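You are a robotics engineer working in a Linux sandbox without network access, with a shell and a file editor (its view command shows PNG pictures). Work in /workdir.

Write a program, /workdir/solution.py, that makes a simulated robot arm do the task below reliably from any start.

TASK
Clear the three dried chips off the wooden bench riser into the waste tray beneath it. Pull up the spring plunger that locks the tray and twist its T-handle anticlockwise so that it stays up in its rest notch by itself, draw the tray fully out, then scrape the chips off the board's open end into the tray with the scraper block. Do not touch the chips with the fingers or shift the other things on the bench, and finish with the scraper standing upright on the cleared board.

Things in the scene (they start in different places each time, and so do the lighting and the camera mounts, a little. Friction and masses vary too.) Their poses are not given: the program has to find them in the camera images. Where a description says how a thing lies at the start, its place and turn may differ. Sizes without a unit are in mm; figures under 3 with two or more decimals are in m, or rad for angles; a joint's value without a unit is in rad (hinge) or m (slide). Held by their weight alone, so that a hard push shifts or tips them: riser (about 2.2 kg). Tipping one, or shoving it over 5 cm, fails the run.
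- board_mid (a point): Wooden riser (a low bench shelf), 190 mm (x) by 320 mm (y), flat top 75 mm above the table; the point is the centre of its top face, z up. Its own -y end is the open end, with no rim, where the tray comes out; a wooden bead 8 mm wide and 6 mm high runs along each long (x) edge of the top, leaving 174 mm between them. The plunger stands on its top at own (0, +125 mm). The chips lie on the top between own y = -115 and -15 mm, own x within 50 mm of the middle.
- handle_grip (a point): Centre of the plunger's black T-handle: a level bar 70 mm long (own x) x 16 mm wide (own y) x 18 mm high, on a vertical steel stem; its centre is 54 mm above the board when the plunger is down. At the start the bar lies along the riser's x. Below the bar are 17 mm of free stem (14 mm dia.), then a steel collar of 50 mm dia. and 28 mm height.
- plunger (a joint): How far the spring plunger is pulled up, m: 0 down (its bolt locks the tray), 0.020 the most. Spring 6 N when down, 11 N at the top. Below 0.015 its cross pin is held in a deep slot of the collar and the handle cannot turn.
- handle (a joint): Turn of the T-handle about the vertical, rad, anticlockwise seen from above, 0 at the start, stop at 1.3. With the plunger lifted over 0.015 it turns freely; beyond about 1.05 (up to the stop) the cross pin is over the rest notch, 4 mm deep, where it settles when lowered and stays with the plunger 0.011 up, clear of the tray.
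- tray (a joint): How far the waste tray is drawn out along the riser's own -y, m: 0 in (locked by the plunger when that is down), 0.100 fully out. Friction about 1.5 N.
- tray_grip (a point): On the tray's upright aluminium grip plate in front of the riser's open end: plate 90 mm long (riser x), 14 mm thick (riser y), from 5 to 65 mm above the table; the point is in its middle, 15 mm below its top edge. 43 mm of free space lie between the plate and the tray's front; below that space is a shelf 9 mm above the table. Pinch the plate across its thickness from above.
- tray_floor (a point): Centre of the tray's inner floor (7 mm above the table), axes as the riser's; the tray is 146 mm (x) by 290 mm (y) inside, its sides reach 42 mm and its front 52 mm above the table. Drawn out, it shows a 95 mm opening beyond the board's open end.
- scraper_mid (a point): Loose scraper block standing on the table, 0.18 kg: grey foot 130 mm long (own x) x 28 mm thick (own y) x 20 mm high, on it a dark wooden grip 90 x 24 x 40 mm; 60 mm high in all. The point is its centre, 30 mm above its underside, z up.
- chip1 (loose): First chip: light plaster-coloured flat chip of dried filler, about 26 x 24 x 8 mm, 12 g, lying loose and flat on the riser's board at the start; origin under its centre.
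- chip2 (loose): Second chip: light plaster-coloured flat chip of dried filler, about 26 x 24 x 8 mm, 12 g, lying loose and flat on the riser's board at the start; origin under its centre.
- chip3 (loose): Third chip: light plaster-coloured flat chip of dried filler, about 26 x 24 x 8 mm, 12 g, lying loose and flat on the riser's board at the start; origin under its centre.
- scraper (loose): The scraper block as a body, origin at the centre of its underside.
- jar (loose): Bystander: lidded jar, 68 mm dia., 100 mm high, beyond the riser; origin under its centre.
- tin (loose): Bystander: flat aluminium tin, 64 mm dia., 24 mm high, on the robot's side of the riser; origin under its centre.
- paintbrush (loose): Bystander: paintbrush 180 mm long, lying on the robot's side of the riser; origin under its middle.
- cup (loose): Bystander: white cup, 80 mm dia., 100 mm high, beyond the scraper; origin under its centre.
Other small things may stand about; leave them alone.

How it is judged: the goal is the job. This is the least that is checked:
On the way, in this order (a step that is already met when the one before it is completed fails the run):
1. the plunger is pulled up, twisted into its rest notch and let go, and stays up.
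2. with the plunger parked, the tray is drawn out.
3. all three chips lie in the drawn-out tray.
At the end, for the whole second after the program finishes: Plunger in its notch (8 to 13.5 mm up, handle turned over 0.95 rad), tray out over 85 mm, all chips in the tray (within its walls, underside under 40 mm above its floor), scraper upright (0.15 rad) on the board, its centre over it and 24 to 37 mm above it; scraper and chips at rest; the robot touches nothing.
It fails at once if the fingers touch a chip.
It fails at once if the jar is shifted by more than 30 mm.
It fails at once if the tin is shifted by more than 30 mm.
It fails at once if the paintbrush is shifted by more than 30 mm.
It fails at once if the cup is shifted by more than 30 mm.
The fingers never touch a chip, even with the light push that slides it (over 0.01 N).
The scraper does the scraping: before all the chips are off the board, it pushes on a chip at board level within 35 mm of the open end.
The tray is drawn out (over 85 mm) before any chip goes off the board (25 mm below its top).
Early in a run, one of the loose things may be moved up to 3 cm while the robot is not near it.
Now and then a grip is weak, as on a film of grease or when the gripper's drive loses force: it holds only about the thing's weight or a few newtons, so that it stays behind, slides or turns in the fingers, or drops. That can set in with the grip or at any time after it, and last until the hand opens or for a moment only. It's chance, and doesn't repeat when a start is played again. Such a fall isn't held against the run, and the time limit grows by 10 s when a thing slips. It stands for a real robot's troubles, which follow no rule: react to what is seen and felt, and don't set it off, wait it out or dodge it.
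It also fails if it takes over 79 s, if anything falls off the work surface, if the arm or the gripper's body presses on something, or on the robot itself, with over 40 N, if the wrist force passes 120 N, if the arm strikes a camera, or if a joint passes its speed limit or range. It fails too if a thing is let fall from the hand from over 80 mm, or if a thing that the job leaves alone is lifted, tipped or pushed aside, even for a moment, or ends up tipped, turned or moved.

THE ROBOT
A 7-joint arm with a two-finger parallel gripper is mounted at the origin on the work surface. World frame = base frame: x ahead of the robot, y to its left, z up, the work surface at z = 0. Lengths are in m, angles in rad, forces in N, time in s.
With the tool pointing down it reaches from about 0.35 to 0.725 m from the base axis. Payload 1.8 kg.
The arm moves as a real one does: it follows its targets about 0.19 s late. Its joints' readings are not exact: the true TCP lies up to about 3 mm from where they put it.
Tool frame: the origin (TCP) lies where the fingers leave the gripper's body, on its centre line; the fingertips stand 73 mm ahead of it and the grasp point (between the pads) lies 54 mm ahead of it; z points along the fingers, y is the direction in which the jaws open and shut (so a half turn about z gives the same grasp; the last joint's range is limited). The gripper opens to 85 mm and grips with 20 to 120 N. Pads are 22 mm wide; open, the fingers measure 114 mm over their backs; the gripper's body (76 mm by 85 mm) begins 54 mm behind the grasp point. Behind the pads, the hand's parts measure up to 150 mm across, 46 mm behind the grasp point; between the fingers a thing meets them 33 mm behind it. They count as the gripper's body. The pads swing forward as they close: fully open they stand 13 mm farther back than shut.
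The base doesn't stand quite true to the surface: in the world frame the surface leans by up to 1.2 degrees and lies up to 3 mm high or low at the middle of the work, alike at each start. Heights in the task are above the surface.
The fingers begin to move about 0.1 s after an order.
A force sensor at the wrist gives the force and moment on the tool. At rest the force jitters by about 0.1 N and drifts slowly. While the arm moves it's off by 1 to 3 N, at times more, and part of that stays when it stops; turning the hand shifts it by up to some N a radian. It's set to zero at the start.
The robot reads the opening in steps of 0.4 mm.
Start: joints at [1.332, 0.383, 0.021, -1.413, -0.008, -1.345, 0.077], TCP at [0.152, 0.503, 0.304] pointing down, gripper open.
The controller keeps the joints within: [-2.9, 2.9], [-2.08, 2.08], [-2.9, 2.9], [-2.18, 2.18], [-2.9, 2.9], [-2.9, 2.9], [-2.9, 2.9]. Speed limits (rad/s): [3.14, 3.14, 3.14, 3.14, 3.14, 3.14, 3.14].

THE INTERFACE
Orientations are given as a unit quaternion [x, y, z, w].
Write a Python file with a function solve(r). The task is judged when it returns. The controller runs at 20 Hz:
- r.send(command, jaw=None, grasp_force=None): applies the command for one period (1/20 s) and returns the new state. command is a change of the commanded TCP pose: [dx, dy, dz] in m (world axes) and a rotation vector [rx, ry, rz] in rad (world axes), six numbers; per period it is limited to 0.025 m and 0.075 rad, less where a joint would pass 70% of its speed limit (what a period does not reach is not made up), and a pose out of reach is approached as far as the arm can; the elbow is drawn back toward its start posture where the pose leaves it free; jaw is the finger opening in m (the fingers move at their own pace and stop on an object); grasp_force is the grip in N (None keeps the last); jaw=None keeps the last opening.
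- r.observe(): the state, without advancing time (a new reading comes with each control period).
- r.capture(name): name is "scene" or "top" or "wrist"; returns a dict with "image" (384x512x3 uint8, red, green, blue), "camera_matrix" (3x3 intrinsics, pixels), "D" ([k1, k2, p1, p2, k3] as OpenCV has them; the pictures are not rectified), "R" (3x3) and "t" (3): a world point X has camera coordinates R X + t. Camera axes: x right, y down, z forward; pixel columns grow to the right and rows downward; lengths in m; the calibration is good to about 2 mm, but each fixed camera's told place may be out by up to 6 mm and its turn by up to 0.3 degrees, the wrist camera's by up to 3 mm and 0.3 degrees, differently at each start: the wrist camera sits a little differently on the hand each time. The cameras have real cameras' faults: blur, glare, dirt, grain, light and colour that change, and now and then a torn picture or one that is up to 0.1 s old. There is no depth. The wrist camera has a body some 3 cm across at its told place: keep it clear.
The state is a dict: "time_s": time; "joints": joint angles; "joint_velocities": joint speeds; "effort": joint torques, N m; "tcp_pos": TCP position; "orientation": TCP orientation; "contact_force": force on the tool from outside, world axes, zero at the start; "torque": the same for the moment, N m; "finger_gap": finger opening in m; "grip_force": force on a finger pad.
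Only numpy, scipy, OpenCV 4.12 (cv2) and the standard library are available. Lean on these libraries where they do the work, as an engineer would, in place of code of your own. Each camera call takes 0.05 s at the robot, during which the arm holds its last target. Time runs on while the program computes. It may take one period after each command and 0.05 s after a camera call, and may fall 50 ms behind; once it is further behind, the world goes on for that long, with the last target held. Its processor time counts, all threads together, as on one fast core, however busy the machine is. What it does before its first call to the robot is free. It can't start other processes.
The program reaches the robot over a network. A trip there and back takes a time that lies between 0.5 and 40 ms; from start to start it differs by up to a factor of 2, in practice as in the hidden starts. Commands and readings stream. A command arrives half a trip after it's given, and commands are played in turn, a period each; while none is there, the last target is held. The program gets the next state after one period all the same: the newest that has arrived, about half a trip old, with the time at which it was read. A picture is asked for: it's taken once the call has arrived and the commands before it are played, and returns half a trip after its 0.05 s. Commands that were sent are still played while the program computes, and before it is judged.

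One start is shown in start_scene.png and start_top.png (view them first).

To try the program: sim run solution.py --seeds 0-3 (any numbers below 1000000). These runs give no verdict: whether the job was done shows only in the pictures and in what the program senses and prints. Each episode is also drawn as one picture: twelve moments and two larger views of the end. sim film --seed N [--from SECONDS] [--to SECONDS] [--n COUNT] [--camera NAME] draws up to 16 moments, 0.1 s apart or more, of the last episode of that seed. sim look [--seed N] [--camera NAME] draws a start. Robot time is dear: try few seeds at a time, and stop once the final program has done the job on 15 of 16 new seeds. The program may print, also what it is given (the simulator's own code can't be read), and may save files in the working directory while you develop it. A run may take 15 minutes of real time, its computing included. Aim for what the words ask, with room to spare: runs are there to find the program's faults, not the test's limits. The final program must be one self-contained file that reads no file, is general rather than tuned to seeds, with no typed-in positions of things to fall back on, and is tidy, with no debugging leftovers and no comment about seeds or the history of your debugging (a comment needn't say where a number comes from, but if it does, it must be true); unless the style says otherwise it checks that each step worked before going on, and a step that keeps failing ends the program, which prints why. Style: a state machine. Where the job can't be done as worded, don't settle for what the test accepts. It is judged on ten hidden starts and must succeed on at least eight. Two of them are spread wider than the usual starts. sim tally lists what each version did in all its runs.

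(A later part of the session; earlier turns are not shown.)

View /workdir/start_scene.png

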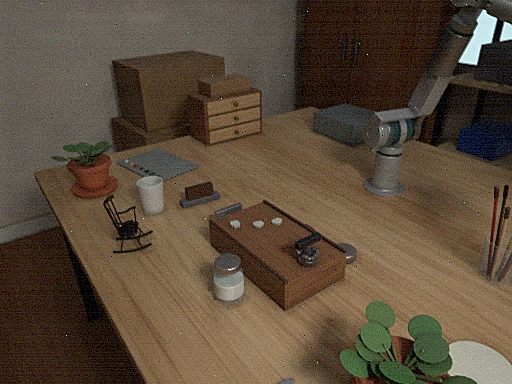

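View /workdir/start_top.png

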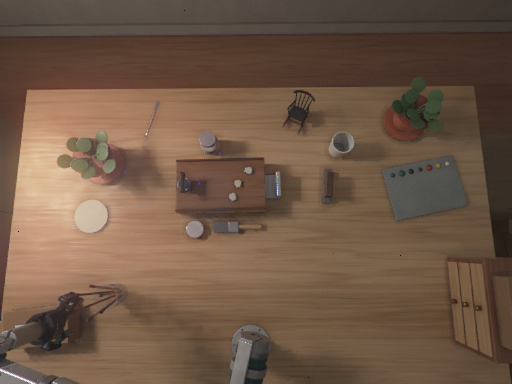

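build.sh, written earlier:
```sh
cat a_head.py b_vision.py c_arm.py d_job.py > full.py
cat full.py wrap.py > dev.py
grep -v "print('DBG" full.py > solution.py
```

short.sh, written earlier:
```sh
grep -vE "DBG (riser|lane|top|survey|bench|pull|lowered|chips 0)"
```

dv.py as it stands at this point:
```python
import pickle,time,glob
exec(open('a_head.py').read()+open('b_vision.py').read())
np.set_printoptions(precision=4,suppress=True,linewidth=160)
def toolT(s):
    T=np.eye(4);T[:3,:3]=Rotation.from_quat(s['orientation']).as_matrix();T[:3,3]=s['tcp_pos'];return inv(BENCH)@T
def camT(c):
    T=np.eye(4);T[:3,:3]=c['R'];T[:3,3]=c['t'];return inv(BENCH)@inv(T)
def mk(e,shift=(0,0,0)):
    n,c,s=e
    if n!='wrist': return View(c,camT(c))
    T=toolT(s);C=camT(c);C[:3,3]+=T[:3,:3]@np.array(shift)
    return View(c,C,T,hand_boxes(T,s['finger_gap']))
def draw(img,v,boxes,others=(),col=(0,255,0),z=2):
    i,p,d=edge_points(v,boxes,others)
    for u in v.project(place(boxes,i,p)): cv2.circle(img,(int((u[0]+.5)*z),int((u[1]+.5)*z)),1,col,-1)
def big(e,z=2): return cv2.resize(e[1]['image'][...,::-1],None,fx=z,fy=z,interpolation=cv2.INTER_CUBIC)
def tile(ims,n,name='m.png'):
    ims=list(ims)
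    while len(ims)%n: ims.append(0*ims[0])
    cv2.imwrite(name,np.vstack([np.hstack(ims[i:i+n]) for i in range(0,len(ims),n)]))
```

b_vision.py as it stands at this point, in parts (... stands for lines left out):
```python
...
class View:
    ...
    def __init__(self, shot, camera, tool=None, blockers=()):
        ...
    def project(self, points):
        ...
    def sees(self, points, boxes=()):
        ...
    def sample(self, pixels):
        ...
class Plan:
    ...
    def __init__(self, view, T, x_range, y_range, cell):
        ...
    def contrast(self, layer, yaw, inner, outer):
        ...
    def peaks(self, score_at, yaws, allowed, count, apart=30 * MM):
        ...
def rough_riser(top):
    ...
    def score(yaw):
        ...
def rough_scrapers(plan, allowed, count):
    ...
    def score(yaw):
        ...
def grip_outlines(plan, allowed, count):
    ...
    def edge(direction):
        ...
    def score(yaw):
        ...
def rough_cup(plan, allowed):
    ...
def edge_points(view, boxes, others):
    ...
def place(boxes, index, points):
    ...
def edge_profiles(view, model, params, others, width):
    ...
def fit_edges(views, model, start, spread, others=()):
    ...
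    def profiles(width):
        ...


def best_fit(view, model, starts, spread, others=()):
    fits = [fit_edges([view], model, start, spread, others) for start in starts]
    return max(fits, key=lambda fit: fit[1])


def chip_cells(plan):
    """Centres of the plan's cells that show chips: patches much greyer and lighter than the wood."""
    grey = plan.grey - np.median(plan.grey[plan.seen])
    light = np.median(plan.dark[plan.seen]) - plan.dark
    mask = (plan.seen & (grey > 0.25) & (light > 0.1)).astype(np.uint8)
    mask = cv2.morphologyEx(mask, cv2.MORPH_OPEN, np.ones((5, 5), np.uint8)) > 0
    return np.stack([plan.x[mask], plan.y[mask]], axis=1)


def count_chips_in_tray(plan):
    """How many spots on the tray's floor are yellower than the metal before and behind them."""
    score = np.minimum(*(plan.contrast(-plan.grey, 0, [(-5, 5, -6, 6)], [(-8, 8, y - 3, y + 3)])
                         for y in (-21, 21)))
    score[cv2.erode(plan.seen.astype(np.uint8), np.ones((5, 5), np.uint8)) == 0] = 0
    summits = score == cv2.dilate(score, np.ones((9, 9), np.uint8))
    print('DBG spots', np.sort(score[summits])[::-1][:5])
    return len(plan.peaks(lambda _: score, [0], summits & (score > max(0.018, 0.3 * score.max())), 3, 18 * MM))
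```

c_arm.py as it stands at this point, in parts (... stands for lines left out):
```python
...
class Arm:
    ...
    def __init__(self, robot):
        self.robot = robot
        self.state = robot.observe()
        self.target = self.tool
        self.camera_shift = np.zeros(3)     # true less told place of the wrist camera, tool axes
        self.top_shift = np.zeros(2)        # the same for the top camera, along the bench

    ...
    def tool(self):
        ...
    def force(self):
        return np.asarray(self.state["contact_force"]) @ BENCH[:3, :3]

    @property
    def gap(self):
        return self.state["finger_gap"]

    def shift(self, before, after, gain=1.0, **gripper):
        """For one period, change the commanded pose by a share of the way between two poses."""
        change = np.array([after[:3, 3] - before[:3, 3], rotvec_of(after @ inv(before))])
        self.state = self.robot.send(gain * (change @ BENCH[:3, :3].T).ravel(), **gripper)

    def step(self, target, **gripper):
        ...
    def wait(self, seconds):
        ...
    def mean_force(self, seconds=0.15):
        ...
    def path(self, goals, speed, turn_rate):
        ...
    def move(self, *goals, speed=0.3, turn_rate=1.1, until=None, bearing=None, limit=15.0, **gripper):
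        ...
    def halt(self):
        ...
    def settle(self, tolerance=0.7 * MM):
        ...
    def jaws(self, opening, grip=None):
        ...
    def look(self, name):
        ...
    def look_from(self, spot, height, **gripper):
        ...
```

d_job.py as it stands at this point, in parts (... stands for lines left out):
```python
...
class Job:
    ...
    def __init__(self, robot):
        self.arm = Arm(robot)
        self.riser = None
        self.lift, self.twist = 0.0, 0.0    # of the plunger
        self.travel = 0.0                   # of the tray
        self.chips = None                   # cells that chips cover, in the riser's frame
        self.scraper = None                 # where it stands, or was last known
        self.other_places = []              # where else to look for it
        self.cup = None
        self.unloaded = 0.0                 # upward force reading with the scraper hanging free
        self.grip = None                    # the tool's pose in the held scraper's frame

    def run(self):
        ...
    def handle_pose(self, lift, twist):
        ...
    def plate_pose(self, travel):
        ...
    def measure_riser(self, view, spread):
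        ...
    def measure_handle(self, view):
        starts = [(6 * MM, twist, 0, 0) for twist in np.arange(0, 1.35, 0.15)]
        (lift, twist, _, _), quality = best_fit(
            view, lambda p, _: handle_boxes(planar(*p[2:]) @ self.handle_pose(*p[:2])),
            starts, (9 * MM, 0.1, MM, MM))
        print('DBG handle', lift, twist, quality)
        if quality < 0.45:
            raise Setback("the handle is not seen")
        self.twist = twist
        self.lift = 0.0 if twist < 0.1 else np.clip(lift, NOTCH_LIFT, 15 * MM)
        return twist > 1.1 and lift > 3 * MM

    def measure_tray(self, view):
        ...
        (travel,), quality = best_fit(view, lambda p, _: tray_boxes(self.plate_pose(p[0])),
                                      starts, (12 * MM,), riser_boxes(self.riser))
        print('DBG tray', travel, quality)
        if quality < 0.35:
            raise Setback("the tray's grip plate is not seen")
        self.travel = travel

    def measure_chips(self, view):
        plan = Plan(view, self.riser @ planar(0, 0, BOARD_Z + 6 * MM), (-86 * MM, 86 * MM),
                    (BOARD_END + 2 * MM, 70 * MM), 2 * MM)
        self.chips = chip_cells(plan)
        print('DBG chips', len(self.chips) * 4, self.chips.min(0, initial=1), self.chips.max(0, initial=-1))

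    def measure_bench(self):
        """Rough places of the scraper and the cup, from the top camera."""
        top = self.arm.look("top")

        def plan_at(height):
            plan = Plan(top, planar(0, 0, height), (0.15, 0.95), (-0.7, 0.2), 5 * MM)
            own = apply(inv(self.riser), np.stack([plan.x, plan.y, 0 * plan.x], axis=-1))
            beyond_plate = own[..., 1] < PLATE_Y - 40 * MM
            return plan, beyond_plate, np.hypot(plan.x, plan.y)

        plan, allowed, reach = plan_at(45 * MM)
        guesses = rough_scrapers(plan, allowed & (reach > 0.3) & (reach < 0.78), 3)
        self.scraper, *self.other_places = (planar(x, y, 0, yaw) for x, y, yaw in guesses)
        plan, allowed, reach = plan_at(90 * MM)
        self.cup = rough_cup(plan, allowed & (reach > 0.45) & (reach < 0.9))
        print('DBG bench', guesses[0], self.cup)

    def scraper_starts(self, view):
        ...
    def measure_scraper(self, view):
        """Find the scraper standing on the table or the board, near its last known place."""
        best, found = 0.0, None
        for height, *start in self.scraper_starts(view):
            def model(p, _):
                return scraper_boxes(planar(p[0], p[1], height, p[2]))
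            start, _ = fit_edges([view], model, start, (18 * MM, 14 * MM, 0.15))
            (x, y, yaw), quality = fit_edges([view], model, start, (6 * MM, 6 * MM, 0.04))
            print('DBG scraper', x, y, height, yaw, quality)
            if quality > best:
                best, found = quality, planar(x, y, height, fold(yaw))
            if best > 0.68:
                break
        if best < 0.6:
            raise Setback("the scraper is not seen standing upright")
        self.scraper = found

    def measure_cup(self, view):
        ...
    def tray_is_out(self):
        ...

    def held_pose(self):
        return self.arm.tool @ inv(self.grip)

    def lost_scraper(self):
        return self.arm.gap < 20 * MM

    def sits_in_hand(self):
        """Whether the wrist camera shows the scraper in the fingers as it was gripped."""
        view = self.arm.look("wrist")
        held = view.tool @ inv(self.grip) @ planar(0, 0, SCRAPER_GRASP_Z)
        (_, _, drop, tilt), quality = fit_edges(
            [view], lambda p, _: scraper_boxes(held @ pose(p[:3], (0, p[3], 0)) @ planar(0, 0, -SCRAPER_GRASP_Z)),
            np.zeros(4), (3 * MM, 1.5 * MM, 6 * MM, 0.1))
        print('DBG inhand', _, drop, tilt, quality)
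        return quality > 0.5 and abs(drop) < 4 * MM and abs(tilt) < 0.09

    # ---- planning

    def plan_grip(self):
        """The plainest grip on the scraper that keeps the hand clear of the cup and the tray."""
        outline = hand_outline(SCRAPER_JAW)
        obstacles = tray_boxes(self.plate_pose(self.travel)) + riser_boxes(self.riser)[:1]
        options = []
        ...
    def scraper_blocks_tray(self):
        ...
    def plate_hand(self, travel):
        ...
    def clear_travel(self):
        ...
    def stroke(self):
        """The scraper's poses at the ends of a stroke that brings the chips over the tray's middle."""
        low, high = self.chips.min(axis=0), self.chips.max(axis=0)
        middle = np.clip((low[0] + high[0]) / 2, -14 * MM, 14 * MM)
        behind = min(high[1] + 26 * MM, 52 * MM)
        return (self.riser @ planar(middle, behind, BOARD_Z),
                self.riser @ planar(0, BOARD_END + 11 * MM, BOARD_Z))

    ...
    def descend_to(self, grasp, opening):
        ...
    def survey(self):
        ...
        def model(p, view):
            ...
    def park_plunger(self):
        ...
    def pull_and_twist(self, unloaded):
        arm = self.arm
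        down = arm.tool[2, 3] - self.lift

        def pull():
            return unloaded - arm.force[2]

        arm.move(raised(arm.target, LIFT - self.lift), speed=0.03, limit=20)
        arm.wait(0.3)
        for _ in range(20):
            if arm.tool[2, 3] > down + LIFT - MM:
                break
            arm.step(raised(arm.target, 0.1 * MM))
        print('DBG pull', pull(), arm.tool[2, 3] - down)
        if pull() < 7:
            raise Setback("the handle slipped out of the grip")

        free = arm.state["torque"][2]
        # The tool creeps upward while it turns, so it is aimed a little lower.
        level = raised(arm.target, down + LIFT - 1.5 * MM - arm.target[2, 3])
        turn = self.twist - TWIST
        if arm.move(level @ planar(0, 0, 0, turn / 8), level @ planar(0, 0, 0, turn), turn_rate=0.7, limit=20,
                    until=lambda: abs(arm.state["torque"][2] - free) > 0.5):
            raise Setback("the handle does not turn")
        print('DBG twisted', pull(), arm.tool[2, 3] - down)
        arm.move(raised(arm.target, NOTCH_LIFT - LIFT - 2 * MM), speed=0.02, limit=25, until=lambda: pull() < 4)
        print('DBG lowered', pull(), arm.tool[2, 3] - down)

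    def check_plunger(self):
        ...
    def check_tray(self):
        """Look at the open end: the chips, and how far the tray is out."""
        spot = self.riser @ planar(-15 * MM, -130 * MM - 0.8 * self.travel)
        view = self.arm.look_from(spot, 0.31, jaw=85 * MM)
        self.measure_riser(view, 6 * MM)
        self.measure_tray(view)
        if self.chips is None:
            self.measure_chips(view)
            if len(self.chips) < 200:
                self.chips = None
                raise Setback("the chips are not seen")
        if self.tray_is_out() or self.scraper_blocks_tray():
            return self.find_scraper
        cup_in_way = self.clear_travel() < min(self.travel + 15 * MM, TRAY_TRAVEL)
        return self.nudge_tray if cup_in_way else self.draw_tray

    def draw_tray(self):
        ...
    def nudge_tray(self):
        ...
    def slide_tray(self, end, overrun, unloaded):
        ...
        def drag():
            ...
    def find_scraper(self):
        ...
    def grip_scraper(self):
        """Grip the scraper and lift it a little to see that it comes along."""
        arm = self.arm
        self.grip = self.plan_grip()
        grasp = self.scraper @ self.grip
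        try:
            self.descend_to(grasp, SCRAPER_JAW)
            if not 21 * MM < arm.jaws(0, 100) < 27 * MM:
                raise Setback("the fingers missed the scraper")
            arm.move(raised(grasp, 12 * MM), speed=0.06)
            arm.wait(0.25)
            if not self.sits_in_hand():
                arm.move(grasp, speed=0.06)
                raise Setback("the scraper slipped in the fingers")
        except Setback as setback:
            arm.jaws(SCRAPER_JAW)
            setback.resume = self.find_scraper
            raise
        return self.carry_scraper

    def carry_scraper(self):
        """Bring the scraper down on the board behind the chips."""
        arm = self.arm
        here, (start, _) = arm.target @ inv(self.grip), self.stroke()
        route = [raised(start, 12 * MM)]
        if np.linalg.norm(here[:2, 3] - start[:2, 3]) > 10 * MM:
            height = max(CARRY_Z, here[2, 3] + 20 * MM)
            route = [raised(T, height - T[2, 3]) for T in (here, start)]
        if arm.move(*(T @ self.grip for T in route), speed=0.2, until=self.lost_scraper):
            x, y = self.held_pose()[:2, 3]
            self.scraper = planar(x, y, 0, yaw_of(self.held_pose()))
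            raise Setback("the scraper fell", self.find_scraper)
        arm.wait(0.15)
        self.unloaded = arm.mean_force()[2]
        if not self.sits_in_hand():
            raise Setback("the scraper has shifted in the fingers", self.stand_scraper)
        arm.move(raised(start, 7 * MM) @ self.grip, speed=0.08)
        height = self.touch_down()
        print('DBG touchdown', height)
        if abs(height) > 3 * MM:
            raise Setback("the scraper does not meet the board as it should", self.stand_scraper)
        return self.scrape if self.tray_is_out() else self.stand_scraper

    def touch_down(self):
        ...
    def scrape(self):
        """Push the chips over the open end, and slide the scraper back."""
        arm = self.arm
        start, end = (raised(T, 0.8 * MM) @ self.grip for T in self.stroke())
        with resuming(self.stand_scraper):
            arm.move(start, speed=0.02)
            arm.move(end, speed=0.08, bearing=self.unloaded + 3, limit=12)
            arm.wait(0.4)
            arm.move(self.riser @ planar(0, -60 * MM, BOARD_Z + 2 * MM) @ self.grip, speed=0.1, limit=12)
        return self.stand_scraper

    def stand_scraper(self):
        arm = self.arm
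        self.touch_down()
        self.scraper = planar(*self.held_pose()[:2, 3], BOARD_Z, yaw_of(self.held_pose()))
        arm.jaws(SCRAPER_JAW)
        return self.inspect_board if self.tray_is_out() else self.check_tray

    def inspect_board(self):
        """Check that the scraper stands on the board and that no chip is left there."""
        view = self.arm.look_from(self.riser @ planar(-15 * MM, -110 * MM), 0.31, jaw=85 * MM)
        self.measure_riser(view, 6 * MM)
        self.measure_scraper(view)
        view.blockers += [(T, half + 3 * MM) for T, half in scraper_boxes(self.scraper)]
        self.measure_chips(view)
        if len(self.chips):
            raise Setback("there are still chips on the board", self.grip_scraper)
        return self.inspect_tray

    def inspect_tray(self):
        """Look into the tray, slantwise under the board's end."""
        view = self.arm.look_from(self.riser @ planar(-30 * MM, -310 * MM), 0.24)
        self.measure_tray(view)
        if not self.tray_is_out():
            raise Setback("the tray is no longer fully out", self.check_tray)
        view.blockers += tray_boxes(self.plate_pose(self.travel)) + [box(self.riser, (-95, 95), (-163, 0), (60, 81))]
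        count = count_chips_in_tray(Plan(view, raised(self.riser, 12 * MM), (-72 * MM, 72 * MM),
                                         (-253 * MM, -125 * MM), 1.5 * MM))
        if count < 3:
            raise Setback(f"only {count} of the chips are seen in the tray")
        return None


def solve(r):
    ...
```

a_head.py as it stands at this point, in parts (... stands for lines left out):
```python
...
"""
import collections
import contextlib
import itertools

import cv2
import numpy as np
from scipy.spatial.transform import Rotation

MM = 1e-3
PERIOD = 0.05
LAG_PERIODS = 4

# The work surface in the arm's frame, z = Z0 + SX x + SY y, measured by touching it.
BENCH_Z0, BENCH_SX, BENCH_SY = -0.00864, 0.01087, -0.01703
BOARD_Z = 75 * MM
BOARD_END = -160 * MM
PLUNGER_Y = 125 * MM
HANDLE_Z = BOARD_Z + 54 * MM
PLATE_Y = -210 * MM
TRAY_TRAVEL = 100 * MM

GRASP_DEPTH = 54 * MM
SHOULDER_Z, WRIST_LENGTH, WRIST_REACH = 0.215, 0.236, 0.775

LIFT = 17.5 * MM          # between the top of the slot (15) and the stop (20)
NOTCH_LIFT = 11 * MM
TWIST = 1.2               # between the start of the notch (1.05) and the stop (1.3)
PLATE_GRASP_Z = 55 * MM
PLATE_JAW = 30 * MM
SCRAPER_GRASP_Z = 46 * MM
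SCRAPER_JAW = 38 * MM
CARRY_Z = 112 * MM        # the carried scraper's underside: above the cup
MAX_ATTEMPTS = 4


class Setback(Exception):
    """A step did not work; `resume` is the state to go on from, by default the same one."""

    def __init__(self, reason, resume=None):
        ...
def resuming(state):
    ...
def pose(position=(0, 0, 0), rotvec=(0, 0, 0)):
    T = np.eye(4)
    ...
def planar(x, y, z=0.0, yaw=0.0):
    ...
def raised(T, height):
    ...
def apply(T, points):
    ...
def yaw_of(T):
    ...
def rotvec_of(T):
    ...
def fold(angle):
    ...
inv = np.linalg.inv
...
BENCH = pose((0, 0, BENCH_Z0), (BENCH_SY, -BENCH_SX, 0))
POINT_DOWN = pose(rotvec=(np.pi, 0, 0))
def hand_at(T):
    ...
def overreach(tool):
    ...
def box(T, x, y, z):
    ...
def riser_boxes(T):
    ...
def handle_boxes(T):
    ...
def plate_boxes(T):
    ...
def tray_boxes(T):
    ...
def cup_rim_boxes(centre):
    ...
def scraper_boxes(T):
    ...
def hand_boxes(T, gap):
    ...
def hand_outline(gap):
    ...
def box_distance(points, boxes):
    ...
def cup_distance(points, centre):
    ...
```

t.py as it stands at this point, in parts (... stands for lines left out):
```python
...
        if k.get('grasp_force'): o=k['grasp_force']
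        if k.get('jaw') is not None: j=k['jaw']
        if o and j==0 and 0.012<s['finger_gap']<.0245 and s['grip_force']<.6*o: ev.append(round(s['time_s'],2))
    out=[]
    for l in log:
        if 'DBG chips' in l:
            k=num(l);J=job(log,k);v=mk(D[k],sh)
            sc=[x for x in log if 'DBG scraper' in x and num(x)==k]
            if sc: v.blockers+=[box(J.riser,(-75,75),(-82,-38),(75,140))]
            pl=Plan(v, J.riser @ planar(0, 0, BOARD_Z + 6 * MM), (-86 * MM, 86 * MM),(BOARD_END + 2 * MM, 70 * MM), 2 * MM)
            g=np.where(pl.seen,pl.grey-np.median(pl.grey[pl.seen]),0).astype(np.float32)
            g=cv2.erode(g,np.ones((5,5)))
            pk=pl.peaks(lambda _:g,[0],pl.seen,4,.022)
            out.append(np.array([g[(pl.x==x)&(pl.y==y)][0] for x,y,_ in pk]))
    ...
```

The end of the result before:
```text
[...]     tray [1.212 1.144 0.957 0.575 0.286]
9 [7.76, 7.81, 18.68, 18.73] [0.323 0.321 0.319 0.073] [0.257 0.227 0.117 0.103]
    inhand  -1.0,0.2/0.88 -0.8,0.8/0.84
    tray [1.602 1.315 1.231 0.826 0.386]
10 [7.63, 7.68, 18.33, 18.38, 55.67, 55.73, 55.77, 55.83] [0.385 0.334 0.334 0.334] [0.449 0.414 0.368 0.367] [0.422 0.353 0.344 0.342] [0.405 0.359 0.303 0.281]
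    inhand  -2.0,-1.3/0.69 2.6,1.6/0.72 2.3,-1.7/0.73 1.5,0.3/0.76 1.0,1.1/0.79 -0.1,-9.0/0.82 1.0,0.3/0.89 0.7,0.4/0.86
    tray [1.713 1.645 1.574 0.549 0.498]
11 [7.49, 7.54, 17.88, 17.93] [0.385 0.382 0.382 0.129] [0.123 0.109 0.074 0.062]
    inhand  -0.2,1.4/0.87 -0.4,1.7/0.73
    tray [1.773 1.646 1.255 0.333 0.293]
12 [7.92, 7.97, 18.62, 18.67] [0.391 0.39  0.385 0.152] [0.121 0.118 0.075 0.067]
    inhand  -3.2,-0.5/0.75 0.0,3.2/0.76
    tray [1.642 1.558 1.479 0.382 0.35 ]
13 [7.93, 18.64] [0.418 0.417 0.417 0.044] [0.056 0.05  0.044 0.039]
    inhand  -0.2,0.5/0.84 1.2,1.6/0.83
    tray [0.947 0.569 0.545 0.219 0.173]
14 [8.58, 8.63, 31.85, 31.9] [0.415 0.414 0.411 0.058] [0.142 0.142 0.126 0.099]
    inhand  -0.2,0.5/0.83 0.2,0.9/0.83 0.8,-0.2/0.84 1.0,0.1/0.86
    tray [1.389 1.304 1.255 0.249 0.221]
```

```bash
cd /workdir; python3 - <<'E'
s=open('b_vision.py').read()
a=s.index("def chip_cells")
s=s[:a]+'''def chip_cells(plan):
    """Centres of the board plan's cells that show chips: greyer than the wood, and sharply outlined."""
    grey = plan.grey - np.median(plan.grey[plan.seen])
    mask = cv2.morphologyEx((plan.seen & (grey > 0.22)).astype(np.uint8), cv2.MORPH_OPEN, np.ones((5, 5), np.uint8))
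    slope = np.hypot(*np.gradient(plan.grey)) + 0.5 * np.hypot(*np.gradient(plan.dark))
    inner = cv2.erode(plan.seen.astype(np.uint8), np.ones((3, 3), np.uint8)) > 0
    count, labels = cv2.connectedComponents(mask)
    cells = np.zeros_like(plan.seen)
    for label in range(1, count):
        patch = labels == label
        outline = inner & (cv2.morphologyEx(patch.astype(np.uint8), cv2.MORPH_GRADIENT, np.ones((3, 3), np.uint8)) > 0)
        print('DBG patch', patch.sum(), np.percentile(slope[outline], 70) if outline.any() else 0)
        if patch.sum() > 40 and outline.any() and np.percentile(slope[outline], 70) > 0.13:
            cells |= patch
    return np.stack([plan.x[cells], plan.y[cells]], axis=1)


def count_chips_in_tray(plan):
    """How many spots on the tray's floor are yellower than the metal, or outlined across its grain."""
    edges = np.minimum(np.abs(cv2.Sobel(plan.dark, -1, 1, 0)) / 0.32, 1)
    yellow = np.minimum(*(plan.contrast(-plan.grey, 0, [(-5, 5, -6, 6)], [(-8, 8, y - 3, y + 3)]) for y in (-21, 21)))
    outlined = np.minimum(*(plan.contrast(edges, 0, [(-8, 8, y - 4, y + 4)], [(-5, 5, -4, 4)]) for y in (-12, 12)))
    score = cv2.GaussianBlur(10 * yellow + 1.5 * np.maximum(outlined, 0), (0, 0), 1)
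    score *= cv2.erode(plan.seen.astype(np.uint8), np.ones((5, 5), np.uint8))
    summits = score == cv2.dilate(score, np.ones((11, 11), np.uint8))
    print('DBG spots', np.sort(score[summits])[::-1][:5])
    return len(plan.peaks(lambda _: score, [0], summits & (score > 0.42), 3, 19 * MM))


'''
open('b_vision.py','w').write(s)

s=open('c_arm.py').read()
s=s.replace('''        self.top_shift =''','''        self.top_shift =''',1)
s=s.replace('''        self.target = self.tool
''','''        self.target = self.tool
        self.squeeze = 0.0                  # grip force last ordered
''')
s=s.replace('''        gaps = []
''','''        gaps, self.squeeze = [], grip or self.squeeze
''')
s=s.replace('''    def shift(''','''    def grip_is_weak(self):
        return self.state["grip_force"] < 0.45 * self.squeeze

    def shift(''')
open('c_arm.py','w').write(s)

s=open('d_job.py').read()
a=s.index("    def sits_in_hand");b=s.index("    # ---- planning")
s=s[:a]+'''    def sits_in_hand(self):
        """Whether the wrist camera shows the scraper in the fingers as it was gripped."""
        view = self.arm.look("wrist")
        held = view.tool @ inv(self.grip)
        (along, _, rise), quality = fit_edges([view], lambda p, _: scraper_boxes(held @ planar(*p)),
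                                              np.zeros(3), (3 * MM, 1.5 * MM, 8 * MM))
        print('DBG inhand', along, rise, quality)
        return quality > 0.5 and abs(rise) < 5 * MM and abs(along) < 6 * MM

'''+s[b:]
s=s.replace('''        self.lift = 0.0 if twist < 0.1 else np.clip(lift, NOTCH_LIFT, 15 * MM)
''','''        if twist < 0.3 and lift < 5 * MM:
            self.lift = 0.0
        else:
            self.lift = SLOT_DEPTH if twist < 0.95 else (SLOT_DEPTH + NOTCH_LIFT) / 2
''')
a=s.index("    def measure_chips");b=s.index("    def measure_bench")
s=s[:a]+'''    def find_chips(self, view):
        view.blockers += [(T, half + 4 * MM) for T, half in scraper_boxes(self.scraper)]
        chips = chip_cells(Plan(view, raised(self.riser, BOARD_Z + 6 * MM), (-86 * MM, 86 * MM),
                                (BOARD_END + 2 * MM, 70 * MM), CHIP_CELL))
        print('DBG chips', len(chips) * 4, chips.min(0, initial=1), chips.max(0, initial=-1))
        return chips

'''+s[b:]
s=s.replace('''        if self.chips is None:
            self.measure_chips(view)
            if len(self.chips) < 200:
                self.chips = None
                raise Setback("the chips are not seen")
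''','''        self.chips = np.unique(np.concatenate([self.chips, self.find_chips(view)]), axis=0)
        if not len(self.chips):
            raise Setback("the chips are not seen")
''')
s=s.replace("self.chips = None                   # cells that chips cover","self.chips = np.zeros((0, 2))       # cells that chips cover")
s=s.replace('''        behind = min(high[1] + 26 * MM, 52 * MM)
''','''        if len(self.chips) * CHIP_CELL ** 2 < 2.5 * CHIP_AREA:
            # Some chip may be unseen: start behind the whole stretch that they lie in.
            high[1] = max(high[1], 0)
        behind = min(high[1] + 26 * MM, 52 * MM)
''')
s=s.replace('''        if pull() < 7:''','''        if pull() < 8.5 or arm.grip_is_weak():''')
a=s.index("        # The tool creeps");b=s.index("        print('DBG twisted'")
s=s[:a]+'''        # The tool creeps upward while it turns, so it is aimed a little lower.
        level = raised(arm.target, down + LIFT - 1.5 * MM - arm.target[2, 3])
        turn = self.twist - TWIST
        for angle, rate in ((max(turn, -0.2), 0.35), (turn, 0.8)):
            if arm.move(level @ planar(0, 0, 0, angle), turn_rate=rate, limit=20,
                        until=lambda: abs(arm.state["torque"][2] - free) > 0.45):
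                raise Setback("the handle does not turn")
'''+s[b:]
s=s.replace("            if not self.sits_in_hand():\n                arm.move(grasp","            if arm.grip_is_weak() or not self.sits_in_hand():\n                arm.move(grasp")
s=s.replace('''        return self.inspect_board if self.tray_is_out() else self.check_tray
''','''        if not self.tray_is_out():
            return self.check_tray
        return self.inspect_board if self.scraped else self.find_scraper
''')
s=s.replace('''        with resuming(self.stand_scraper):
            arm.move(start''','''        self.scraped = True
        with resuming(self.stand_scraper):
            arm.move(start''')
s=s.replace("        self.cup = None\n","        self.scraped = False\n        self.cup = None\n")
a=s.index("    def inspect_board");b=s.index("    def inspect_tray")
s=s[:a]+'''    def inspect_board(self):
        """Check that the scraper stands on the board and that no chip is left there."""
        view = self.arm.look_from(self.riser @ planar(-15 * MM, -110 * MM), 0.31, jaw=85 * MM)
        self.measure_riser(view, 6 * MM)
        self.measure_scraper(view)
        if self.scraper[2, 3] < BOARD_Z / 2:
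            raise Setback("the scraper is off the board", self.find_scraper)
        chips = self.find_chips(view)
        if len(chips):
            # Dirt on the lens stays put in the picture; a chip stays put on the board.
            again = self.find_chips(self.arm.look_from(self.riser @ planar(0, -75 * MM), 0.31))
            if set(map(tuple, chips)) & set(map(tuple, again)):
                self.chips, self.scraped = chips, False
                raise Setback("there are still chips on the board", self.grip_scraper)
        return self.inspect_tray

'''+s[b:]
s=s.replace('''            print('DBG scraper', x, y, height, yaw, quality)
''','''            if np.linalg.norm((x, y, height) - self.scraper[:3, 3]) < 10 * MM:
                quality += 0.12     # less evidence is needed for where it is expected
            print('DBG scraper', x, y, height, yaw, quality)
''')
open('d_job.py','w').write(s)
s=open('a_head.py').read()
s=s.replace("NOTCH_LIFT = 11 * MM\n","NOTCH_LIFT = 11 * MM\nSLOT_DEPTH = 15 * MM\n").replace("MAX_ATTEMPTS","CHIP_AREA, CHIP_CELL = 500 * MM ** 2, 2 * MM\nMAX_ATTEMPTS")
open('a_head.py','w').write(s)
E
cat > t.py <<'E'
exec(open('rp.py').read())
np.set_printoptions(legacy='1.25',precision=3)
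num=lambda l:int(re.search(r'#(\d+)',l).group(1))
_p=print
def print(*a):
    if a[0]=='DBG patch': _p(f'({a[1]},{a[2]:.2f})',end=' ')
    elif a[0]=='DBG chips': _p('->',a[1])
for n in range(15):
    D,log,sh=load(n)
    for l in log:
        if 'DBG chips' in l:
            k=num(l);J=job(log,k);v=mk(D[k],sh); J.scraper=planar(0,0)
            sc=[x for x in log if 'DBG scraper' in x and num(x)==k]
            if sc:
                J.scraper=J.riser@planar(0,-.06,.075);J.measure_scraper(v)
            _p(n,k,end=' ');J.find_chips(v)
E
python3 t.py
```

```text
0 5 (170,0.33) (145,0.42) (146,0.43) -> 1844
0 10 -> 0
1 5 (111,0.20) (140,0.29) (202,0.23) (128,0.33) -> 2324
1 10 (98,0.20) -> 392
2 5 (165,0.33) (145,0.37) (140,0.39) -> 1800
3 5 (135,0.35) (139,0.39) (144,0.37) -> 1672
4 5 (150,0.31) (165,0.29) (149,0.35) -> 1856
4 14 -> 0
5 5 (15,0.19) (106,0.18) (134,0.29) (201,0.22) (127,0.33) -> 2272
6 5 (151,0.32) (137,0.34) (132,0.35) -> 1680
6 15 -> 0
7 5 (48,0.17) (149,0.28) (137,0.31) (134,0.34) -> 1872
7 15 -> 0
8 5 (156,0.32) (135,0.39) (149,0.36) -> 1760
8 10 -> 0
9 5 (155,0.30) (146,0.30) (151,0.31) -> 1808
9 10 (191,0.06) -> 0
10 5 (116,0.18) (143,0.29) (203,0.22) (133,0.33) -> 2380
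10 12 (122,0.23) (154,0.29) (316,0.10) (128,0.33) -> 1616
10 15 (119,0.22) (149,0.29) (100,0.09) (139,0.21) (144,0.27) -> 2204
10 20 (119,0.21) (93,0.10) -> 476
11 5 (151,0.31) (144,0.35) (148,0.32) -> 1772
11 10 -> 0
12 5 (152,0.37) (135,0.39) (157,0.38) -> 1776
12 10 -> 0
13 5 (162,0.40) (145,0.40) (156,0.39) -> 1852
13 10 -> 0
14 5 (165,0.37) (147,0.36) (146,0.38) -> 1832
14 14 -> 0
```

```bash
cd /workdir; cat > t2.py <<'E'
exec(open('rp.py').read())
ims=[]
for n,k in ((1,5),(1,10),(10,12),(10,15),(10,20),(7,5)):
    D,log,sh=load(n);J=job(log,k);v=mk(D[k],sh);J.scraper=planar(0,0)
    if k>5: J.scraper=J.riser@planar(0,-.06,.075);J.measure_scraper(v)
    c=J.find_chips(v);im=big(D[k])
    for u in v.project(apply(J.riser,np.c_[c,0*c[:,0]+.081])): cv2.circle(im,(int(u[0]*2+1),int(u[1]*2+1)),1,(0,255,0),-1)
    ims.append(im[:600,:800])
tile(ims,3)
E
python3 t2.py >/dev/null
```

View /workdir/m.png

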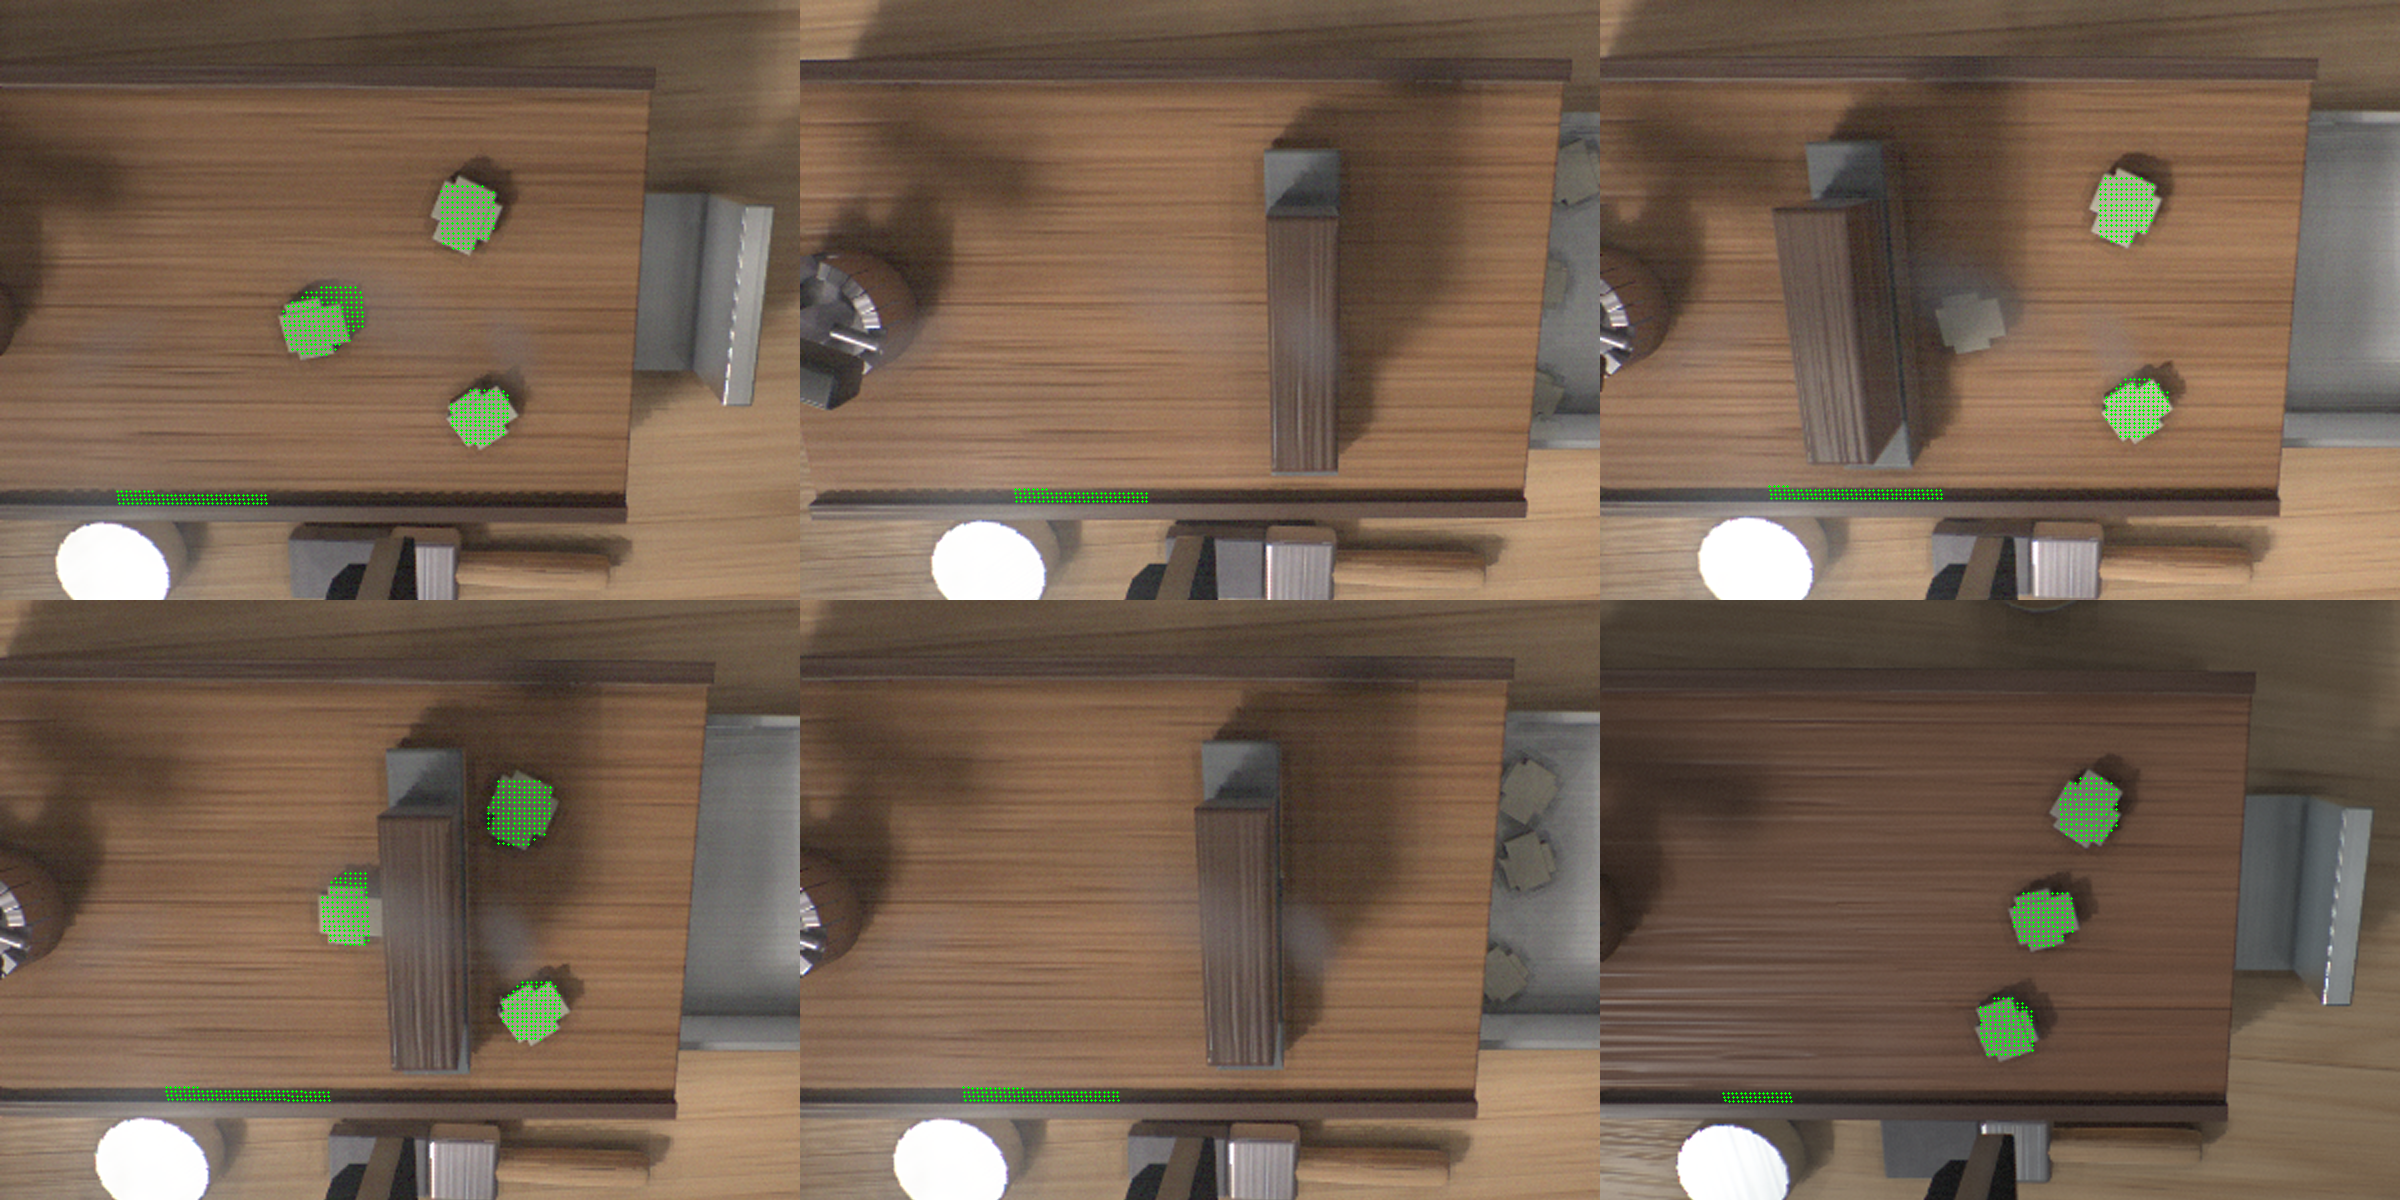

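```bash
cd /workdir; python3 - <<'E'
s=open('b_vision.py').read()
a=s.index("def chip_cells");b=s.index("def count_chips")
s=s[:a]+'''def chip_cells(plan):
    """Centres of the board plan's cells that show chips: grey, light, and sharper than lens dirt."""
    grey = plan.seen & (plan.grey > np.median(plan.grey[plan.seen]) + 0.22)
    labels, count = ndimage.label(ndimage.binary_opening(grey, np.ones((5, 5))))
    slope = np.hypot(*np.gradient(plan.grey)) + 0.5 * np.hypot(*np.gradient(plan.dark))
    inner = ndimage.binary_erosion(plan.seen)
    cells = np.zeros_like(grey)
    for label in range(1, count + 1):
        patch = labels == label
        around = ndimage.binary_dilation(patch, iterations=2) & inner
        print('DBG patch', patch.sum(), np.percentile(slope[around], 90), np.percentile(plan.dark[around], 90) - np.median(plan.dark[patch]))
        lighter = np.percentile(plan.dark[around], 90) - np.median(plan.dark[patch])
        if patch.sum() > 40 and lighter > 0.2 and np.percentile(slope[around], 90) > 0.13:
            cells |= patch
    return np.stack([plan.x[cells], plan.y[cells]], axis=1)


'''+s[b:]
open('b_vision.py','w').write(s)
s=open('a_head.py').read()
s=s.replace("from scipy.spatial","from scipy import ndimage\nfrom scipy.spatial")
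open('a_head.py','w').write(s)
s=open('d_job.py').read()
s=s.replace("(-86 * MM, 86 * MM)","(-78 * MM, 84 * MM)")
open('d_job.py','w').write(s)
E
sed -i "s/{a\[2\]:.2f})'/{a[2]:.2f},{a[3]:.2f})'/" t.py; python3 t.py; sh build.sh
sed -i 's/|chips 0/|chips 0|patch/' short.sh;  sim run dev.py --seeds 100-107 | sh short.sh
```

```text
0 5 (170,0.35,0.94) (145,0.44,0.96) (146,0.44,0.88) -> 1844
0 10 -> 0
1 5 (140,0.32,0.74) (202,0.25,0.46) (128,0.35,0.73) -> 1880
1 10 -> 0
2 5 (165,0.34,0.92) (145,0.40,1.00) (140,0.41,0.98) -> 1800
3 5 (135,0.36,0.75) (139,0.40,0.89) (144,0.38,0.99) -> 1672
4 5 (150,0.33,0.92) (165,0.31,0.93) (149,0.36,0.96) -> 1856
4 14 -> 0
5 5 (134,0.31,0.65) (201,0.25,0.48) (127,0.36,0.74) -> 1848
6 5 (151,0.34,0.84) (132,0.36,0.86) (132,0.38,0.74) -> 1660
6 15 -> 0
7 5 (152,0.30,0.84) (137,0.32,0.80) (134,0.36,0.69) -> 1692
7 15 -> 0
8 5 (156,0.33,0.80) (135,0.41,0.97) (149,0.39,1.06) -> 1760
8 10 -> 0
9 5 (155,0.31,0.85) (146,0.31,0.83) (151,0.32,0.83) -> 1808
9 10 (195,0.06,0.05) -> 0
10 5 (143,0.32,0.71) (203,0.25,0.49) (134,0.35,0.74) -> 1920
10 12 (154,0.31,0.66) (318,0.11,0.26) (128,0.36,0.71) -> 1128
10 15 (150,0.32,0.80) (106,0.10,0.18) (142,0.22,0.40) (144,0.28,0.58) -> 1744
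10 20 (94,0.11,0.14) -> 0
11 5 (151,0.34,0.86) (144,0.37,0.90) (148,0.36,0.88) -> 1772
11 10 -> 0
12 5 (152,0.39,0.92) (135,0.42,0.88) (157,0.39,0.83) -> 1776
12 10 -> 0
13 5 (162,0.41,0.96) (145,0.41,0.98) (156,0.40,0.87) -> 1852
13 10 -> 0
14 5 (165,0.39,0.95) (147,0.37,0.84) (146,0.39,0.92) -> 1832
14 14 -> 0
seed 100: ran (42.76 s, 0.88 s of it while the program computed)
  peaks (forces smoothed over 0.04 s; joint_speed as a share of its limit): {'wrist_N': 12.1, 'joint_speed': 0.54}
  printed:
    [11.4 #2] DBG twisted 11.4350 0.0162
    [14.0 #3] DBG handle 0.0116 1.2041 0.7374
    [16.1 #5] DBG tray 0.0002 0.8264
    [16.1 #5] DBG chips 1712 [-0.054 -0.104] [ 0.062 -0.046]
    [21.3 #5] DBG drawn 0.1009 [-1.0209  1.7667  6.3139]
    [23.3 #6] DBG tray 0.0995 0.6632
    [23.3 #6] DBG chips 1676 [-0.054 -0.102] [ 0.062 -0.046]
    [25.1 #7] DBG scraper 0.5315 -0.2453 0.0000 0.6356 0.9907
    [25.1 #7] DBG grip 0 10.0000
    [27.8 #8] DBG inhand -0.0005 -0.0003 0.7647
    [31.6 #9] DBG inhand -0.0004 -0.0001 0.7731
    [33.3 #9] DBG touchdown 0.0004
    [39.2 #10] DBG scraper 0.5095 0.2163 0.0750 -0.2219 0.9303
    [41.3 #11] DBG tray 0.0996 0.5891
    [41.3 #11] DBG spots [1.7378 1.6569 1.5144 0.3992 0.3918]
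    [41.3 #11] Done: plunger parked, tray out, chips in the tray, scraper standing on the board.
    saved 15
seed 101: ran (42.38 s, 0.94 s of it while the program computed)
  peaks (forces smoothed over 0.04 s; joint_speed as a share of its limit): {'wrist_N': 11.95, 'joint_speed': 0.35}
  printed:
    [11.9 #2] DBG twisted 11.2699 0.0160
    [14.4 #3] DBG handle 0.0063 1.2037 0.7576
    [16.4 #5] DBG tray -0.0004 0.6319
    [16.4 #5] DBG chips 1612 [-0.05  -0.112] [ 0.056 -0.066]
    [21.7 #5] DBG drawn 0.1020 [-2.4865  2.9843  3.5822]
    [23.7 #6] DBG tray 0.0998 0.7261
    [23.7 #6] DBG chips 1688 [-0.052 -0.114] [ 0.056 -0.066]
    [25.5 #7] DBG scraper 0.4404 -0.3968 0.0000 -0.4568 0.8276
    [25.5 #7] DBG grip 0 10.0000
    [28.2 #8] DBG inhand -0.0002 0.0000 0.8151
    [32.1 #9] DBG inhand 0.0006 0.0014 0.7190
    [33.8 #9] DBG touchdown -0.0002
    [39.5 #10] DBG scraper 0.5746 0.0700 0.0750 0.0648 0.9045
    [40.9 #11] DBG tray 0.1003 0.5392
    [40.9 #11] DBG spots [1.8218 1.4189 1.3361 0.2932 0.2525]
    [40.9 #11] Done: plunger parked, tray out, chips in the tray, scraper standing on the board.
    saved 16
seed 102: ran (44.82 s, 0.95 s of it while the program computed)
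  peaks (forces smoothed over 0.04 s; joint_speed as a share of its limit): {'wrist_N': 11.87, 'joint_speed': 0.35}
  printed:
    [12.1 #2] DBG twisted 11.8970 0.0172
    [14.4 #3] DBG handle 0.0094 1.2055 0.7576
    [16.5 #5] DBG tray 0.0003 0.6875
    [16.5 #5] DBG chips 1844 [-0.052 -0.108] [ 0.06 -0.05]
    [22.0 #5] DBG drawn 0.1003 [-0.1589  1.6436  8.5909]
    [24.1 #6] DBG tray 0.0987 0.7120
    [24.1 #6] DBG chips 1988 [-0.052 -0.106] [ 0.062 -0.05 ]
    [26.3 #7] DBG scraper 0.3686 -0.4455 0.0000 -0.3031 0.9778
    [26.3 #7] DBG grip 0 10.0000
    [29.0 #8] DBG inhand -0.0006 -0.0005 0.6807
    [33.7 #9] DBG inhand 0.0010 -0.0001 0.7750
    [35.4 #9] DBG touchdown -0.0002
    [42.0 #10] DBG scraper 0.5634 0.1496 0.0750 -0.0789 0.9476
    [43.3 #11] DBG tray 0.0990 0.4418
    [43.3 #11] DBG spots [1.2693 1.0889 0.5964 0.5328 0.5008]
    [43.3 #11] Done: plunger parked, tray out, chips in the tray, scraper standing on the board.
    saved 17
seed 103: ran (47.91 s, 0.96 s of it while the program computed)
  peaks (forces smoothed over 0.04 s; joint_speed as a share of its limit): {'wrist_N': 11.85, 'joint_speed': 0.43}
  printed:
    [11.8 #2] DBG twisted 11.7154 0.0172
    [14.2 #3] DBG handle 0.0094 1.2043 0.7879
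    [16.2 #5] DBG tray -0.0003 0.6667
    [16.2 #5] DBG chips 1696 [-0.054 -0.112] [ 0.054 -0.018]
    [21.8 #5] DBG drawn 0.1024 [-1.9851  3.293   2.3514]
    [24.2 #6] DBG tray 0.1001 0.6907
    [24.2 #6] DBG chips 1744 [-0.054 -0.112] [ 0.056 -0.018]
    [26.9 #7] DBG scraper 0.4081 -0.4756 0.0000 0.2612 0.8966
    [26.9 #7] DBG cup [ 0.46  -0.535] [ 0.4752 -0.538 ] 0.1232
    [26.9 #7] DBG grip 19 7.9333
    [29.6 #8] DBG inhand -0.0011 0.0000 0.8632
    [34.7 #9] DBG inhand -0.0005 0.0011 0.8205
    [36.4 #9] DBG touchdown -0.0006
    [42.8 #10] DBG scraper 0.5688 0.1825 0.0750 0.1997 0.9821
    [44.1 #11] DBG tray 0.1003 0.5487
    [44.1 #11] DBG spots [1.5614 1.4129 1.1866 0.6479 0.251 ]
    [44.1 #11] Done: plunger parked, tray out, chips in the tray, scraper standing on the board.
    [46.5 #12] cup after [ 0.46  -0.535] [ 0.4752 -0.5365] 0.1341
    saved 18
seed 104: ran (44.85 s, 0.94 s of it while the program computed)
  peaks (forces smoothed over 0.04 s; joint_speed as a share of its limit): {'wrist_N': 11.96, 'joint_speed': 0.35}
  printed:
    [12.7 #2] DBG twisted 11.9023 0.0176
    [15.0 #3] DBG handle 0.0100 1.2043 0.5859
    [17.1 #5] DBG tray -0.0001 0.6667
    [17.1 #5] DBG chips 1688 [-0.056 -0.094] [ 0.056 -0.028]
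    [22.6 #5] DBG drawn 0.1021 [ 0.2947  5.2603 -3.1887]
    [24.7 #6] DBG tray 0.0998 0.6658
    [24.7 #6] DBG chips 1736 [-0.056 -0.094] [ 0.056 -0.026]
    [26.4 #7] DBG scraper 0.5457 -0.3681 0.0000 -0.0941 0.9303
    [26.4 #7] DBG grip 0 10.0000
    [29.2 #8] DBG inhand -0.0004 -0.0012 0.7479
    [33.1 #9] DBG inhand -0.0004 -0.0000 0.7815
    [34.8 #9] DBG touchdown 0.0002
    [42.0 #10] DBG scraper 0.5180 0.0899 0.0750 -0.1755 0.9303
    [43.4 #11] DBG tray 0.1001 0.5368
    [43.4 #11] DBG spots [1.531  1.3798 1.2208 0.5338 0.5211]
    [43.4 #11] Done: plunger parked, tray out, chips in the tray, scraper standing on the board.
    saved 20
seed 105: ran (43.2 s, 0.93 s of it while the program computed)
  peaks (forces smoothed over 0.04 s; joint_speed as a share of its limit): {'wrist_N': 11.83, 'joint_speed': 0.35}
  printed:
    [11.8 #2] DBG twisted 11.6538 0.0170
    [14.2 #3] DBG handle 0.0092 1.2062 0.7071
    [16.2 #5] DBG tray -0.0004 0.6181
    [16.2 #5] DBG chips 1776 [-0.056 -0.096] [ 0.054 -0.052]
    [21.8 #5] DBG drawn 0.1018 [-2.1262  4.843   6.145 ]
    [23.8 #6] DBG tray 0.0997 0.6925
    [23.8 #6] DBG chips 1768 [-0.056 -0.096] [ 0.054 -0.052]
    [25.4 #7] DBG scraper 0.5078 -0.2668 0.0000 0.4103 1.0381
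    [25.4 #7] DBG grip 0 10.0000
    [28.2 #8] DBG inhand -0.0006 0.0005 0.9076
    [31.8 #9] DBG inhand -0.0005 0.0028 0.8403
    [33.5 #9] DBG touchdown 0.0002
    [40.3 #10] DBG scraper 0.5182 0.1538 0.0750 0.0161 0.8355
    [41.7 #11] DBG tray 0.1001 0.4584
    [41.7 #11] DBG spots [1.3712 1.3279 1.1913 0.7262 0.4592]
    [41.7 #11] Done: plunger parked, tray out, chips in the tray, scraper standing on the board.
    saved 19
seed 106: ran (54.49 s, 1.02 s of it while the program computed)
  peaks (forces smoothed over 0.04 s; joint_speed as a share of its limit): {'wrist_N': 11.9, 'joint_speed': 0.35}
  printed:
    [2.9 #1] 3.0 s, survey: the riser is not seen where it should be
    [5.0 #3] 5.0 s, survey: the riser is not seen where it should be
    [15.9 #6] DBG twisted 11.8995 0.0175
    [18.2 #7] DBG handle 0.0071 1.2150 0.7374
    [20.2 #9] DBG tray 0.0002 0.8611
    [20.2 #9] DBG chips 1680 [-0.06  -0.112] [ 0.058 -0.062]
    [25.8 #9] DBG drawn 0.1022 [-1.5162  4.7045  3.6899]
    [28.2 #10] DBG tray 0.0995 0.5333
    [28.2 #10] DBG chips 1752 [-0.058 -0.114] [ 0.06 -0.06]
    [30.2 #11] DBG scraper 0.4617 -0.3007 0.0000 -0.4949 1.0079
    [30.2 #11] DBG grip 0 10.0000
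    [32.9 #12] DBG inhand -0.0001 0.0005 0.8403
    [36.4 #13] DBG inhand 0.0026 0.0054 0.4545
    [36.4 #13] 36.5 s, carry_scraper: the scraper has shifted in the fingers
    [41.0 #14] DBG scraper 0.6058 0.1192 0.0750 -0.0009 0.9691
    [41.0 #14] DBG grip 0 10.0000
    [43.7 #15] DBG inhand 0.0010 0.0018 0.8403
    [44.6 #16] DBG inhand 0.0008 0.0024 0.8319
    [46.0 #16] DBG touchdown -0.0005
    [51.6 #17] DBG scraper 0.6071 0.0912 0.0750 -0.0065 0.9519
    [53.0 #18] DBG tray 0.1004 0.6271
    [53.0 #18] DBG spots [1.5188 1.3866 1.2025 0.4706 0.3272]
    [53.0 #18] Done: plunger parked, tray out, chips in the tray, scraper standing on the board.
    saved 22
seed 107: ran (44.76 s, 0.89 s of it while the program computed)
  peaks (forces smoothed over 0.04 s; joint_speed as a share of its limit): {'wrist_N': 11.89, 'joint_speed': 0.35}
  printed:
    [12.1 #2] DBG twisted 11.4641 0.0159
    [14.7 #3] DBG handle 0.0087 1.2059 0.6970
    [16.7 #5] DBG tray -0.0008 0.6250
    [16.7 #5] DBG chips 1764 [-0.062 -0.108] [ 0.054 -0.026]
    [21.9 #5] DBG drawn 0.1022 [-2.7503  3.4366  4.144 ]
    [24.3 #6] DBG tray 0.0997 0.6176
    [24.3 #6] DBG chips 1884 [-0.062 -0.108] [ 0.054 -0.026]
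    [26.5 #7] DBG scraper 0.4607 -0.4223 0.0000 0.3829 0.7716
    [26.5 #7] DBG grip 0 10.0000
    [29.6 #8] DBG inhand -0.0010 0.0014 0.7627
    [33.5 #9] DBG inhand -0.0007 0.0021 0.7797
    [35.2 #9] DBG touchdown -0.0004
    [41.9 #10] DBG scraper 0.6216 0.0134 0.0750 0.1258 0.9476
    [43.3 #11] DBG tray 0.1005 0.4774
    [43.3 #11] DBG spots [1.2715 1.1154 1.0023 0.2582 0.2157]
    [43.3 #11] Done: plunger parked, tray out, chips in the tray, scraper standing on the board.
    saved 21
seed 100 drawn, picture: /workdir/pics/film_31_100.png
seed 101 drawn, picture: /workdir/pics/film_31_101.png
seed 102 drawn, picture: /workdir/pics/film_31_102.png
seed 103 drawn, picture: /workdir/pics/film_31_103.png
seed 104 drawn, picture: /workdir/pics/film_31_104.png
seed 105 drawn, picture: /workdir/pics/film_31_105.png
seed 106 drawn, picture: /workdir/pics/film_31_106.png
seed 107 drawn, picture: /workdir/pics/film_31_107.png
8 run
```

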